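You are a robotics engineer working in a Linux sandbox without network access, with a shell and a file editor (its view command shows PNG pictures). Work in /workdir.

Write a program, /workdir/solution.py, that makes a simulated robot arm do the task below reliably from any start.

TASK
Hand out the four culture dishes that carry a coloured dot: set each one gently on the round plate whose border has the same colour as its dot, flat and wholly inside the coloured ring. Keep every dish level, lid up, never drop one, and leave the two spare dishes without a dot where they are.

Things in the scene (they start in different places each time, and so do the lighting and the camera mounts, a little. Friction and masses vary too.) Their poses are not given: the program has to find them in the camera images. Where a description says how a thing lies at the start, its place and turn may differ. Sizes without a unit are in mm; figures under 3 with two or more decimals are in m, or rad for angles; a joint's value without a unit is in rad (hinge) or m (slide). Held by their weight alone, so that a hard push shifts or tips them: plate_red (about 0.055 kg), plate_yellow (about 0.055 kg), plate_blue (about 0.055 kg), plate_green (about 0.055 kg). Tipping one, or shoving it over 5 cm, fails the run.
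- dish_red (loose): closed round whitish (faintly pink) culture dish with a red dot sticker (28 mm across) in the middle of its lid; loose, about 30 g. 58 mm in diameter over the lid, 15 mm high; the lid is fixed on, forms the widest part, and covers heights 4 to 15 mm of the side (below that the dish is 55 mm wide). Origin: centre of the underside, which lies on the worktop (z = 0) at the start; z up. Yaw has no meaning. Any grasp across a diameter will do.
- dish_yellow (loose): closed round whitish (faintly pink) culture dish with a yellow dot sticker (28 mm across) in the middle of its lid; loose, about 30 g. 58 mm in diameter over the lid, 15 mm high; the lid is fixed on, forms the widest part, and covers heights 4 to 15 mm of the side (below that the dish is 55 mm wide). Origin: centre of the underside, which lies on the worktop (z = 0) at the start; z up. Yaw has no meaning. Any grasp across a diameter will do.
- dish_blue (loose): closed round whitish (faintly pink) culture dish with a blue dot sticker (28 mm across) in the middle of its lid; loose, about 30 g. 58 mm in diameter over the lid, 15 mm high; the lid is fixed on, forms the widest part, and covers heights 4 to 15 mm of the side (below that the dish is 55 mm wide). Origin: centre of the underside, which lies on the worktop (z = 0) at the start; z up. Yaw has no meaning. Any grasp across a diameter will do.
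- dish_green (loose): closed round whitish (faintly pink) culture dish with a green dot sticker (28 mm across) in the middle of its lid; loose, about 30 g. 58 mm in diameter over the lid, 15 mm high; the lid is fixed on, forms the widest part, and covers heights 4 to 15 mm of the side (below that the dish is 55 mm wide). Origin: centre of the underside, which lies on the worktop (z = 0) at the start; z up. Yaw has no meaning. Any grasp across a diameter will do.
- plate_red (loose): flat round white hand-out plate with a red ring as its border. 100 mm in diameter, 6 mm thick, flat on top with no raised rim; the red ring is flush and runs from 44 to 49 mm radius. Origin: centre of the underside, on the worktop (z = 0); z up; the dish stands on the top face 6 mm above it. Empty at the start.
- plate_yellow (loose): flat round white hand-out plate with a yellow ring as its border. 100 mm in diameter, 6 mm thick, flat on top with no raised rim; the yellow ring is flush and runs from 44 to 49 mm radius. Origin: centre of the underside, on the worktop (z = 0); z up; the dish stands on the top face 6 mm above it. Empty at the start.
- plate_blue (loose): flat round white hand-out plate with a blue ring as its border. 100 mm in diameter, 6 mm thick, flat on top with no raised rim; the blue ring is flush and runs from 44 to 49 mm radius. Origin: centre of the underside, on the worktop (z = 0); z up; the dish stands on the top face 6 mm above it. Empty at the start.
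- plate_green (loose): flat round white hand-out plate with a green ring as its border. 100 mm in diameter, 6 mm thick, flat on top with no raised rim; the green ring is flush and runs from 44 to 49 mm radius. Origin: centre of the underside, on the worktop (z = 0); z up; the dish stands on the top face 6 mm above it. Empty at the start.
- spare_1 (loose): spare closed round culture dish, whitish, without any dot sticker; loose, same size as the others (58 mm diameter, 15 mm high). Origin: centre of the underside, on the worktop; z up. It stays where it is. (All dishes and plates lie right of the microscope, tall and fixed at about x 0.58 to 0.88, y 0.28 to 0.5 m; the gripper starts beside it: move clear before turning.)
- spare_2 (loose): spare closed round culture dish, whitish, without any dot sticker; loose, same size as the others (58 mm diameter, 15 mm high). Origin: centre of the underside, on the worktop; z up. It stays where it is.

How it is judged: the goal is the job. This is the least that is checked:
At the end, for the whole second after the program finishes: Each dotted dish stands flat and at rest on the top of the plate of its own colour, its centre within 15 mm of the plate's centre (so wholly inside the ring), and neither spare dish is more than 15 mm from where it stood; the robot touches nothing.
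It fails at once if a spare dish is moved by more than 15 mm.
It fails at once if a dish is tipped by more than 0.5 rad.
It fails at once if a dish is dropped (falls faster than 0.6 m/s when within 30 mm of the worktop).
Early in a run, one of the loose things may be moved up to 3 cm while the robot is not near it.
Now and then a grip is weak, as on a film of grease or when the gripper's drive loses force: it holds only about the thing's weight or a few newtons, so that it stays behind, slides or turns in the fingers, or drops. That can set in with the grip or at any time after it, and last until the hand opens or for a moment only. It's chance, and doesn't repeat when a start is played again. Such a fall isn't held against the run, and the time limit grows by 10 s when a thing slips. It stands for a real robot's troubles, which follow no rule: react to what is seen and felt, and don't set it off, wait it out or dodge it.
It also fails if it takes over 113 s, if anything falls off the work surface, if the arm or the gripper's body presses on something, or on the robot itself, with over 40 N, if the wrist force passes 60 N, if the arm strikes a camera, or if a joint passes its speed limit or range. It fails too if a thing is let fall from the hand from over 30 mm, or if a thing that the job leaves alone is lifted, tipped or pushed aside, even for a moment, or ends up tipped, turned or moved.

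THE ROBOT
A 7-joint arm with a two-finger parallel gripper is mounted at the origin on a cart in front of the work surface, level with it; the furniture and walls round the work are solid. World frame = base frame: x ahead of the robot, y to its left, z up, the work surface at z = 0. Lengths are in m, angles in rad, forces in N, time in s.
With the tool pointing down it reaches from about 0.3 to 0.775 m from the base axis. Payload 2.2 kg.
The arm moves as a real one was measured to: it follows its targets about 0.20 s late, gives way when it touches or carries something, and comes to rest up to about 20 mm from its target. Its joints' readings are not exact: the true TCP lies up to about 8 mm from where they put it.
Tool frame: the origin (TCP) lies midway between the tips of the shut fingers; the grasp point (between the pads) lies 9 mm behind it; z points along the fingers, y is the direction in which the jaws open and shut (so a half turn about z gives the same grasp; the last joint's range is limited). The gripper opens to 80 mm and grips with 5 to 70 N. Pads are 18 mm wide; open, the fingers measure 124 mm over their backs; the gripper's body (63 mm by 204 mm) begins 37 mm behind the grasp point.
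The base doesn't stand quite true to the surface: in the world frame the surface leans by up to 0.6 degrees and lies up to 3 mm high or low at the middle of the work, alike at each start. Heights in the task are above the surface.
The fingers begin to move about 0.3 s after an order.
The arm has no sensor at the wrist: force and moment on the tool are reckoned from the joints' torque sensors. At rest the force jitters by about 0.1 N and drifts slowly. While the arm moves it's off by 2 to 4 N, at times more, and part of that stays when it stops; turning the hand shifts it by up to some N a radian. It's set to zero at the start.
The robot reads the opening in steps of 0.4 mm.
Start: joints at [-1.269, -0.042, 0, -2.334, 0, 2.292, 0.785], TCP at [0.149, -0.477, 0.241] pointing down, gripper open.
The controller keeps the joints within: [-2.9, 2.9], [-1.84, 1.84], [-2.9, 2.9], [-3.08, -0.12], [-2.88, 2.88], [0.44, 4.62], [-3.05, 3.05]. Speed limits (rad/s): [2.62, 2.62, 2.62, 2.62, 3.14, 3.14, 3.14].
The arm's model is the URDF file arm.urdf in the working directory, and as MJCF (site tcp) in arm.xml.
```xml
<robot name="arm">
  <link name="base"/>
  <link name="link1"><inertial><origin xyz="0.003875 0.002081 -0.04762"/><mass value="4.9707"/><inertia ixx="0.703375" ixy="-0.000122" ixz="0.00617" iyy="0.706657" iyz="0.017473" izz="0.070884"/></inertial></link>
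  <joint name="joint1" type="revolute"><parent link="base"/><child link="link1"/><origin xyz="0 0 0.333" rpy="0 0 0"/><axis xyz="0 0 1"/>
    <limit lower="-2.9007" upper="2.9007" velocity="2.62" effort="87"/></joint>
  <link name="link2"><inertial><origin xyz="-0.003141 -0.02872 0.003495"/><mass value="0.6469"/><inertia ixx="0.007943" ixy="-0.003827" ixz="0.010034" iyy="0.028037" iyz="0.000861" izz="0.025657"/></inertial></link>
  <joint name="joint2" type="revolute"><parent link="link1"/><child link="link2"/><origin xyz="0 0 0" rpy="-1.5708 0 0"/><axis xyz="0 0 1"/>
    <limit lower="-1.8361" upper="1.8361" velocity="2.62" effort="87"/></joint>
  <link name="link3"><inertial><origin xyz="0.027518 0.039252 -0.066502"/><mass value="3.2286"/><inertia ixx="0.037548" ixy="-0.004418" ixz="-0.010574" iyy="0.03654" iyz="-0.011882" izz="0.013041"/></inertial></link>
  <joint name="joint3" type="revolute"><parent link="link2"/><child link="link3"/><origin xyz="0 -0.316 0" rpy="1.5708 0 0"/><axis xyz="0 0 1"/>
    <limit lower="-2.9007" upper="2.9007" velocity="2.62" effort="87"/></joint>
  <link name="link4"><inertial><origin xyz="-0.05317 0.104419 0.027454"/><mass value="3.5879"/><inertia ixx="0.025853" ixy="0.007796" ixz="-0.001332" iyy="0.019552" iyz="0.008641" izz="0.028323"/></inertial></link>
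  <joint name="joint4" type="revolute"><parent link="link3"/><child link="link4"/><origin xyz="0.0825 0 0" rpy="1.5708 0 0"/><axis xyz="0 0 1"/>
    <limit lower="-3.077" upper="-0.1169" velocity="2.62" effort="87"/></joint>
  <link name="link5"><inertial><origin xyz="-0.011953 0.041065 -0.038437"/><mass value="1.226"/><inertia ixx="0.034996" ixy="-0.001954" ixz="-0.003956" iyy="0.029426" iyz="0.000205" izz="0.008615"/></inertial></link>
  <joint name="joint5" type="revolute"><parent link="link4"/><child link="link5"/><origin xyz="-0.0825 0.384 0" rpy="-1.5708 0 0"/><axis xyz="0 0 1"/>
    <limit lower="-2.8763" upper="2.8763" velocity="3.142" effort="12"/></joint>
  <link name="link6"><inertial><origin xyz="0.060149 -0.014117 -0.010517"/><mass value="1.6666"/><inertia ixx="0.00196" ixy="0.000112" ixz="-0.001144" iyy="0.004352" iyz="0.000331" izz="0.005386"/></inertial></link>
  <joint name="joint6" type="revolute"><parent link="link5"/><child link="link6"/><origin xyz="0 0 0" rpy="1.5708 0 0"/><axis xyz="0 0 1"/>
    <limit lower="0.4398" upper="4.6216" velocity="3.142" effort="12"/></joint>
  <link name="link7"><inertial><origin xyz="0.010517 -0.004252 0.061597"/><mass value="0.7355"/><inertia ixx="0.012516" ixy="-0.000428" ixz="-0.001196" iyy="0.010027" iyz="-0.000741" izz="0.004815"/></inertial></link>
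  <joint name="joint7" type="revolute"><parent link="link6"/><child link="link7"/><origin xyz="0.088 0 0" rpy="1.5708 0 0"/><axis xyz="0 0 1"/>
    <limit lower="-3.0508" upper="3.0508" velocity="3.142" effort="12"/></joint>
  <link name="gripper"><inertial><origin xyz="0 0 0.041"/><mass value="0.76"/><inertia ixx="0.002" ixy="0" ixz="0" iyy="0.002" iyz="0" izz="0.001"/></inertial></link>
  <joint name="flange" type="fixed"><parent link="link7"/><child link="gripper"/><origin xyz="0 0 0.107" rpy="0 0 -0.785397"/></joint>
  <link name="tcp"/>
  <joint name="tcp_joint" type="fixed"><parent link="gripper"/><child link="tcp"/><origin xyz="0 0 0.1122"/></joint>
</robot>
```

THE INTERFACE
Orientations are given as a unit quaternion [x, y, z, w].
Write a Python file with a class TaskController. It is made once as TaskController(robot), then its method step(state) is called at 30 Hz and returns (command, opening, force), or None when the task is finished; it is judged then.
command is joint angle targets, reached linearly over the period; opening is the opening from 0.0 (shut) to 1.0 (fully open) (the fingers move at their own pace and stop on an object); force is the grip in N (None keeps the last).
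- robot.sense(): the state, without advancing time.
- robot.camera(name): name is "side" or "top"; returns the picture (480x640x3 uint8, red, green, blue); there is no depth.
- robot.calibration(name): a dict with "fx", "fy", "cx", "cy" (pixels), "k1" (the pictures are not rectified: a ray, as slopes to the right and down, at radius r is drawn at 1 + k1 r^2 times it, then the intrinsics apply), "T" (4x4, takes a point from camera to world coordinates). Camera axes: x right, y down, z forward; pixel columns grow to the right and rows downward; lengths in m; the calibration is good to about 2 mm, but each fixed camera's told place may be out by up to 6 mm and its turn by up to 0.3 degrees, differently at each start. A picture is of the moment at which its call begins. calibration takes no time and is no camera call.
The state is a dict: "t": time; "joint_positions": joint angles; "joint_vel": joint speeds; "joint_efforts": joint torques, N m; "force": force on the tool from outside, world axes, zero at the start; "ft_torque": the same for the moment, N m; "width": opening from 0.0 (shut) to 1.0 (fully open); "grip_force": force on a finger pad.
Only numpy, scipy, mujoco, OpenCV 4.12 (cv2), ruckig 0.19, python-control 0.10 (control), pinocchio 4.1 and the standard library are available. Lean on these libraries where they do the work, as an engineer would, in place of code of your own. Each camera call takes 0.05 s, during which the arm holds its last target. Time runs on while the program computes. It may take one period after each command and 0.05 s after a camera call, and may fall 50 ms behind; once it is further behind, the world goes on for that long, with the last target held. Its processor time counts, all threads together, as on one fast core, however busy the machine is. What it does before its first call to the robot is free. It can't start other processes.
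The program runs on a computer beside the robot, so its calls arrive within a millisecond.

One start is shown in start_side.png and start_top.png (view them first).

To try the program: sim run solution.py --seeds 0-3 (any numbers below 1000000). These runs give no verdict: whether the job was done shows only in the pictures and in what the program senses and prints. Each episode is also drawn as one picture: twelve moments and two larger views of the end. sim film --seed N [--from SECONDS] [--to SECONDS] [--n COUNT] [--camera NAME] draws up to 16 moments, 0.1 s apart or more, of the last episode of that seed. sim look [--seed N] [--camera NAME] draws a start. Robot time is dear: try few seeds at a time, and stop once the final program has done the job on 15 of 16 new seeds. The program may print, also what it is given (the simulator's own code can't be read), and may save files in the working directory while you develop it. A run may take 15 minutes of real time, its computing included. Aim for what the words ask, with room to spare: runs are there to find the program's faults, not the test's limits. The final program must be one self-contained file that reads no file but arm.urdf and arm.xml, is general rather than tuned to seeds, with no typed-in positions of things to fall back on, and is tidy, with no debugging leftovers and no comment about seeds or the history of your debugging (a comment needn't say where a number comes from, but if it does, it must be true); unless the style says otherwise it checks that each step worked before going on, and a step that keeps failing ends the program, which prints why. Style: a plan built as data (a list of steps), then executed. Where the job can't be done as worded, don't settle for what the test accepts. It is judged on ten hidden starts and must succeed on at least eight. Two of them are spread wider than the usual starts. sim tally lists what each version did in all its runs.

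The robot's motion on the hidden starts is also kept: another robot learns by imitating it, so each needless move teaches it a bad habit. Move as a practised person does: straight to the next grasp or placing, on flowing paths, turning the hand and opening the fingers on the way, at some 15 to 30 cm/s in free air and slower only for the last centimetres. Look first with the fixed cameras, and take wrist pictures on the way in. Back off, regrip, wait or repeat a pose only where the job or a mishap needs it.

View /workdir/start_side.png

View /workdir/start_top.png

```bash
cd /workdir; ls -la; cat arm.xml; sim --help; sim run --help; sim look --help; nproc; python -V
```

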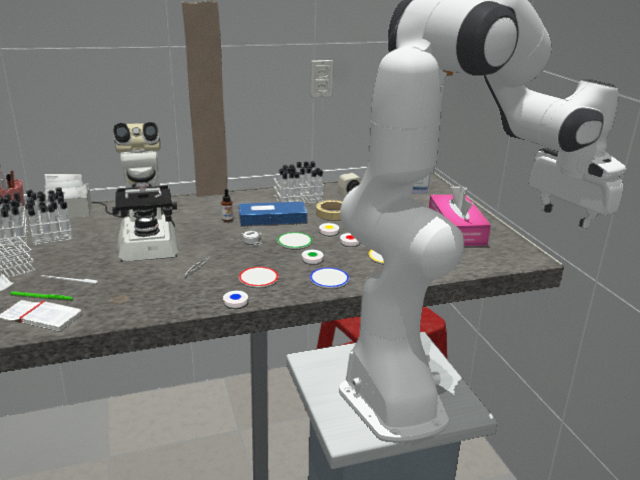

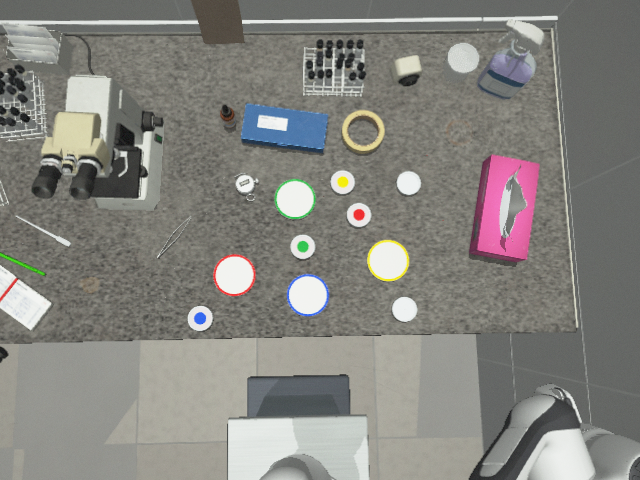

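```text
total 948
drwxr-xr-x  3 agent agent   4096 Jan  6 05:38 .
drwxr-xr-x 23 root  root    4096 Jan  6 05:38 ..
-rw-r--r--  1 agent agent   3568 Jan  1  1970 arm.urdf
-rw-r--r--  1 agent agent   2539 Jan  1  1970 arm.xml
drwxr-xr-x  2 agent agent   4096 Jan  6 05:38 pics
-rw-r--r--  1 agent agent 456950 Jan  1  1970 start_side.png
-rw-r--r--  1 agent agent 488581 Jan  1  1970 start_top.png
<mujoco model="arm">
  <compiler angle="radian" eulerseq="XYZ"/>
  <worldbody>
    <body name="link1" pos="0 0 0.333" euler="0 0 0">
      <joint name="joint1" axis="0 0 1" range="-2.9007 2.9007" armature="0.159"/>
      <inertial pos="0.003875 0.002081 -0.04762" mass="4.9707" fullinertia="0.703375 0.706657 0.070884 -0.000122 0.00617 0.017473"/>
      <body name="link2" pos="0 0 0" euler="-1.5708 0 0">
        <joint name="joint2" axis="0 0 1" range="-1.8361 1.8361" armature="0.119"/>
        <inertial pos="-0.003141 -0.02872 0.003495" mass="0.6469" fullinertia="0.007943 0.028037 0.025657 -0.003827 0.010034 0.000861"/>
        <body name="link3" pos="0 -0.316 0" euler="1.5708 0 0">
          <joint name="joint3" axis="0 0 1" range="-2.9007 2.9007" armature="0.101"/>
          <inertial pos="0.027518 0.039252 -0.066502" mass="3.2286" fullinertia="0.037548 0.03654 0.013041 -0.004418 -0.010574 -0.011882"/>
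          <body name="link4" pos="0.0825 0 0" euler="1.5708 0 0">
            <joint name="joint4" axis="0 0 1" range="-3.077 -0.1169" armature="0.0946"/>
            <inertial pos="-0.05317 0.104419 0.027454" mass="3.5879" fullinertia="0.025853 0.019552 0.028323 0.007796 -0.001332 0.008641"/>
            <body name="link5" pos="-0.0825 0.384 0" euler="-1.5708 0 0">
              <joint name="joint5" axis="0 0 1" range="-2.8763 2.8763" armature="0.0529"/>
              <inertial pos="-0.011953 0.041065 -0.038437" mass="1.226" fullinertia="0.034996 0.029426 0.008615 -0.001954 -0.003956 0.000205"/>
              <body name="link6" pos="0 0 0" euler="1.5708 0 0">
                <joint name="joint6" axis="0 0 1" range="0.4398 4.6216" armature="0.0323"/>
                <inertial pos="0.060149 -0.014117 -0.010517" mass="1.6666" fullinertia="0.00196 0.004352 0.005386 0.000112 -0.001144 0.000331"/>
                <body name="link7" pos="0.088 0 0" euler="1.5708 0 0">
                  <joint name="joint7" axis="0 0 1" range="-3.0508 3.0508" armature="0.027"/>
                  <inertial pos="0.010517 -0.004252 0.061597" mass="0.7355" fullinertia="0.012516 0.010027 0.004815 -0.000428 -0.001196 -0.000741"/>
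                  <body name="gripper" pos="0 0 0.107" euler="0 0 -0.785397">
                    <inertial pos="0 0 0.041" mass="0.76" diaginertia="0.002 0.002 0.001"/>
                    <site name="tcp" pos="0 0 0.1122"/>
                  </body>
                </body>
              </body>
            </body>
          </body>
        </body>
      </body>
    </body>
  </worldbody>
</mujoco>usage: sim [-h] {run,look,film,tally} ...

positional arguments:
  {run,look,film,tally}

options:
  -h, --help            show this help message and exit
usage: sim run [-h] [--seeds SEEDS] [--film] program

positional arguments:
  program

options:
  -h, --help     show this help message and exit
  --seeds SEEDS
  --film
usage: sim look [-h] [--seed SEED] [--camera CAMERA]

options:
  -h, --help       show this help message and exit
  --seed SEED
  --camera CAMERA
4
Python 3.13.15
```

```bash
cd /workdir; for s in 0 1 2 3 4 5 6 7; do sim look --seed $s --camera top; done; ls pics; sim film --help; sim tally
```

```text
picture: /workdir/pics/look_1.png
picture: /workdir/pics/look_2.png
picture: /workdir/pics/look_3.png
picture: /workdir/pics/look_4.png
picture: /workdir/pics/look_5.png
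picture: /workdir/pics/look_6.png
picture: /workdir/pics/look_7.png
picture: /workdir/pics/look_8.png
look_1.png
look_2.png
look_3.png
look_4.png
look_5.png
look_6.png
look_7.png
look_8.png
usage: sim film [-h] [--seed SEED] [--from START] [--to STOP] [--n N]
                [--camera CAMERA]

options:
  -h, --help       show this help message and exit
  --seed SEED
  --from START
  --to STOP
  --n N
  --camera CAMERA
no runs yet
```

```bash
cd /workdir; python -c "
import cv2,numpy as np
I=[cv2.imread(f'pics/look_{i}.png') for i in range(1,9)]
print(I[0].shape)
cv2.imwrite('m.png',np.vstack([np.hstack(I[i:i+2]) for i in (0,2,4,6)]))"
```

View /workdir/m.png

```text
(480, 640, 3)
```

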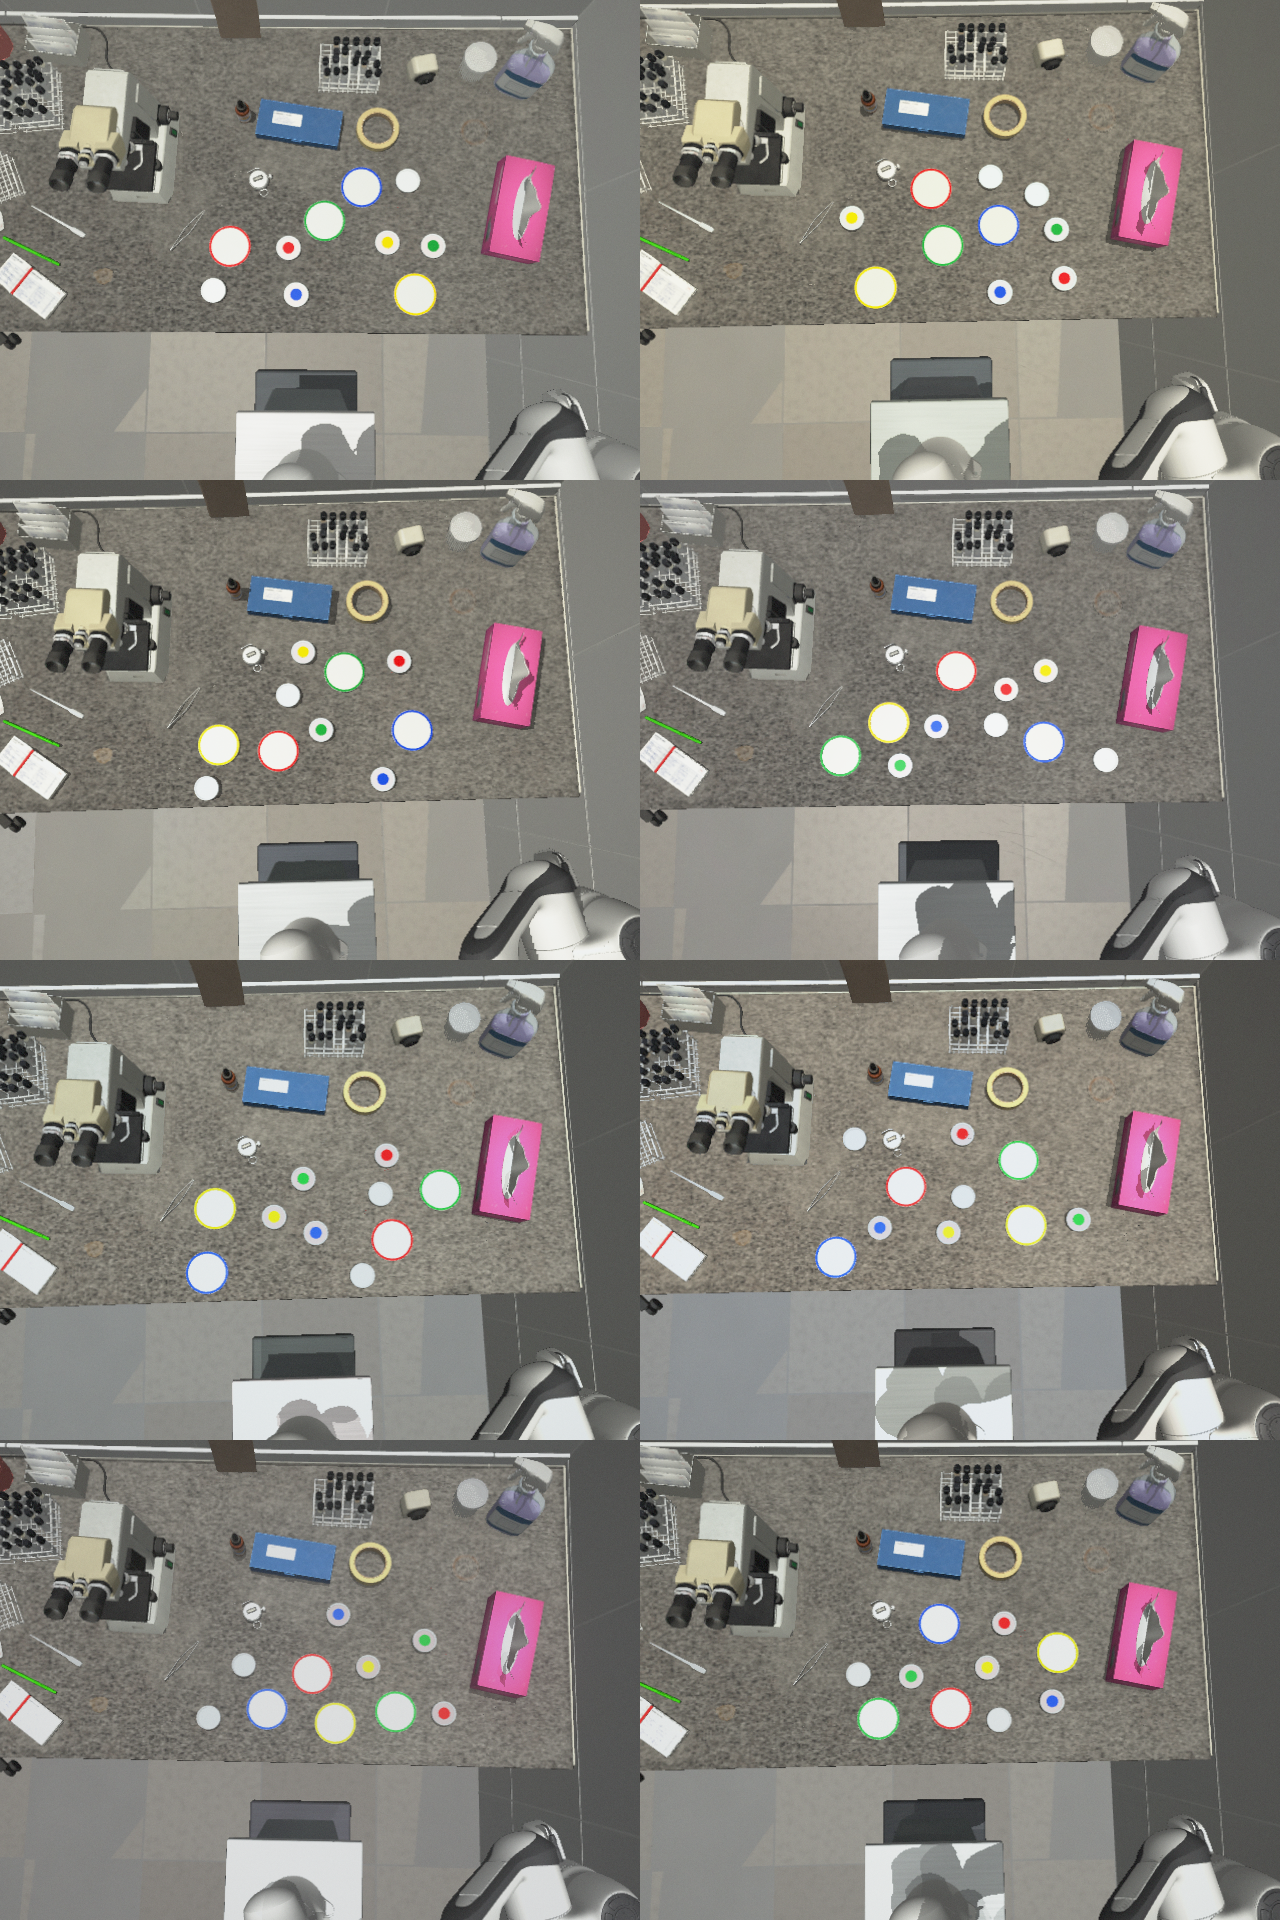

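```bash
cd /workdir; mkdir -p data; cat > probe0.py <<'E'
import numpy as np, pickle, time
class TaskController:
    def __init__(s, robot):
        s.r=robot
        d={n:(robot.calibration(n),robot.camera(n)) for n in ('top','side')}
        for n in d: print(n,d[n][0])
        print(robot.sense())
        pickle.dump(d,open(f'/workdir/data/start_{time.time():.2f}.pkl','wb'))
    def step(s,st): return None
E
sim run probe0.py --seeds 0-2; ls data pics
```

```text
seed 0: ran (1.4 s)
  peaks (forces smoothed over 0.04 s; joint_speed as a share of its limit): {'wrist_N': 0.05, 'joint_speed': 0.0}
  printed:
    top {'fx': 561.8038967490679, 'fy': 561.8038967490679, 'cx': 308.84337944271795, 'cy': 234.38622678112964, 'k1': 0.027562283637225075, 'T': array([[ 0.00264072, -0.99240366,  0.12299597,  0.40021829],
           [-0.99999186, -0.00224534,  0.00335301, -0.01035306],
           [-0.00305137, -0.12300382, -0.99240151,  1.34164995],
           [ 0.        ,  0.        ,  0.        ,  1.        ]])}
    side {'fx': 637.2843359536267, 'fy': 637.2843359536267, 'cx': 316.14471079392985, 'cy': 238.37940124566774, 'k1': 0.06256743527720439, 'T': array([[-0.32894364, -0.41651717,  0.84753143, -0.91504119],
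           [-0.94413483,  0.16418922, -0.28574695,  0.4558398 ],
           [-0.02013701, -0.89417859, -0.44725737,  0.80061333],
           [ 0.        ,  0.        ,  0.        ,  1.        ]])}
    {'t': 0.1, 'joint_positions': array([-1.26909453e+00, -3.85927527e-02,  1.00048296e-04, -2.33808745e+00,
            3.07056265e-06,  2.29209928e+00,  7.85398254e-01]), 'joint_vel': array([ 0.00156824,  0.00100132,  0.00060096,  0.00145864,  0.00170794,
           -0.00149462,  0.00014791]), 'joint_efforts': array([ 7.47602235e-02, -2.74181957e+01,  7.73008587e-02,  2.15877980e+01,
            4.43653595e-01,  2.50245610e+00,  1.51439293e-03]), 'force': array([ 0.05515495, -0.14959093,  0.0132329 ]), 'ft_torque': array([-0.01049053, -0.01751596, -0.01148293]), 'grip_force': 0.0, 'width': 0.9977142857142857}
seed 1: ran (1.4 s)
  peaks (forces smoothed over 0.04 s; joint_speed as a share of its limit): {'wrist_N': 0.05, 'joint_speed': 0.0}
  printed:
    top {'fx': 561.8038967490679, 'fy': 561.8038967490679, 'cx': 308.84337944271795, 'cy': 234.38622678112964, 'k1': 0.027562283637225075, 'T': array([[-1.92033091e-02, -9.94948360e-01,  9.85342295e-02,
             3.99966142e-01],
           [-9.99815558e-01,  1.91381664e-02, -1.60634501e-03,
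            -2.10210893e-02],
           [-2.87534152e-04, -9.85469028e-02, -9.95132366e-01,
             1.33711426e+00],
           [ 0.00000000e+00,  0.00000000e+00,  0.00000000e+00,
             1.00000000e+00]])}
    side {'fx': 637.2843359536267, 'fy': 637.2843359536267, 'cx': 316.14471079392985, 'cy': 238.37940124566774, 'k1': 0.06256743527720439, 'T': array([[-0.33739277, -0.4348001 ,  0.83493413, -0.89731314],
           [-0.94131377,  0.16498709, -0.29446162,  0.46071552],
           [-0.00972141, -0.88528421, -0.46494877,  0.82372948],
           [ 0.        ,  0.        ,  0.        ,  1.        ]])}
    {'t': 0.1, 'joint_positions': array([-1.26910336e+00, -3.85927484e-02,  9.87013327e-05, -2.33807623e+00,
           -5.63467968e-06,  2.29209949e+00,  7.85401810e-01]), 'joint_vel': array([ 3.28540099e-03,  3.08529901e-03,  1.00578090e-03,  9.74047382e-04,
           -1.93590960e-04, -2.88324296e-05,  1.13179009e-04]), 'joint_efforts': array([  0.13532325, -27.48377669,   0.10932359,  21.6472445 ,
             0.5056781 ,   2.52204515,   0.03673392]), 'force': array([ 0.10258938, -0.11404233, -0.02173779]), 'ft_torque': array([-0.00051206,  0.00122693, -0.0058566 ]), 'grip_force': 0.0, 'width': 0.9977142857142857}
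seed 2: ran (1.4 s)
  peaks (forces smoothed over 0.04 s; joint_speed as a share of its limit): {'wrist_N': 0.05, 'joint_speed': 0.0}
  printed:
    top {'fx': 561.8038967490679, 'fy': 561.8038967490679, 'cx': 308.84337944271795, 'cy': 234.38622678112964, 'k1': 0.027562283637225075, 'T': array([[-0.02930127, -0.99242208,  0.11933084,  0.38641989],
           [-0.99950621,  0.03044518,  0.00777396, -0.02869023],
           [-0.01134809, -0.11904413, -0.99282411,  1.36603104],
           [ 0.        ,  0.        ,  0.        ,  1.        ]])}
    side {'fx': 637.2843359536267, 'fy': 637.2843359536267, 'cx': 316.14471079392985, 'cy': 238.37940124566774, 'k1': 0.06256743527720439, 'T': array([[-0.31388754, -0.41859899,  0.85220274, -0.89226517],
           [-0.949093  ,  0.16329309, -0.26936565,  0.45568759],
           [-0.02640263, -0.89337017, -0.44854503,  0.81875947],
           [ 0.        ,  0.        ,  0.        ,  1.        ]])}
    {'t': 0.1, 'joint_positions': array([-1.26910605e+00, -3.85981784e-02,  1.00735407e-04, -2.33808385e+00,
            7.57624571e-06,  2.29210706e+00,  7.85397515e-01]), 'joint_vel': array([-0.00046529,  0.00113032,  0.00043143, -0.0009017 , -0.00123286,
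            0.00231582, -0.0021139 ]), 'joint_efforts': array([ 2.26704927e-01, -2.75404011e+01,  1.12497347e-01,  2.16800094e+01,
            4.92200333e-01,  2.55948604e+00,  9.05538073e-03]), 'force': array([-0.07452404, -0.17956267, -0.22340301]), 'ft_torque': array([ 0.01010181, -0.0150185 , -0.00235177]), 'grip_force': 0.0, 'width': 0.9977142857142857}
3 run
data:
start_1799213936.51.pkl
start_1799213936.68.pkl
start_1799213936.70.pkl

pics:
look_1.png
look_2.png
look_3.png
look_4.png
look_5.png
look_6.png
look_7.png
look_8.png
```

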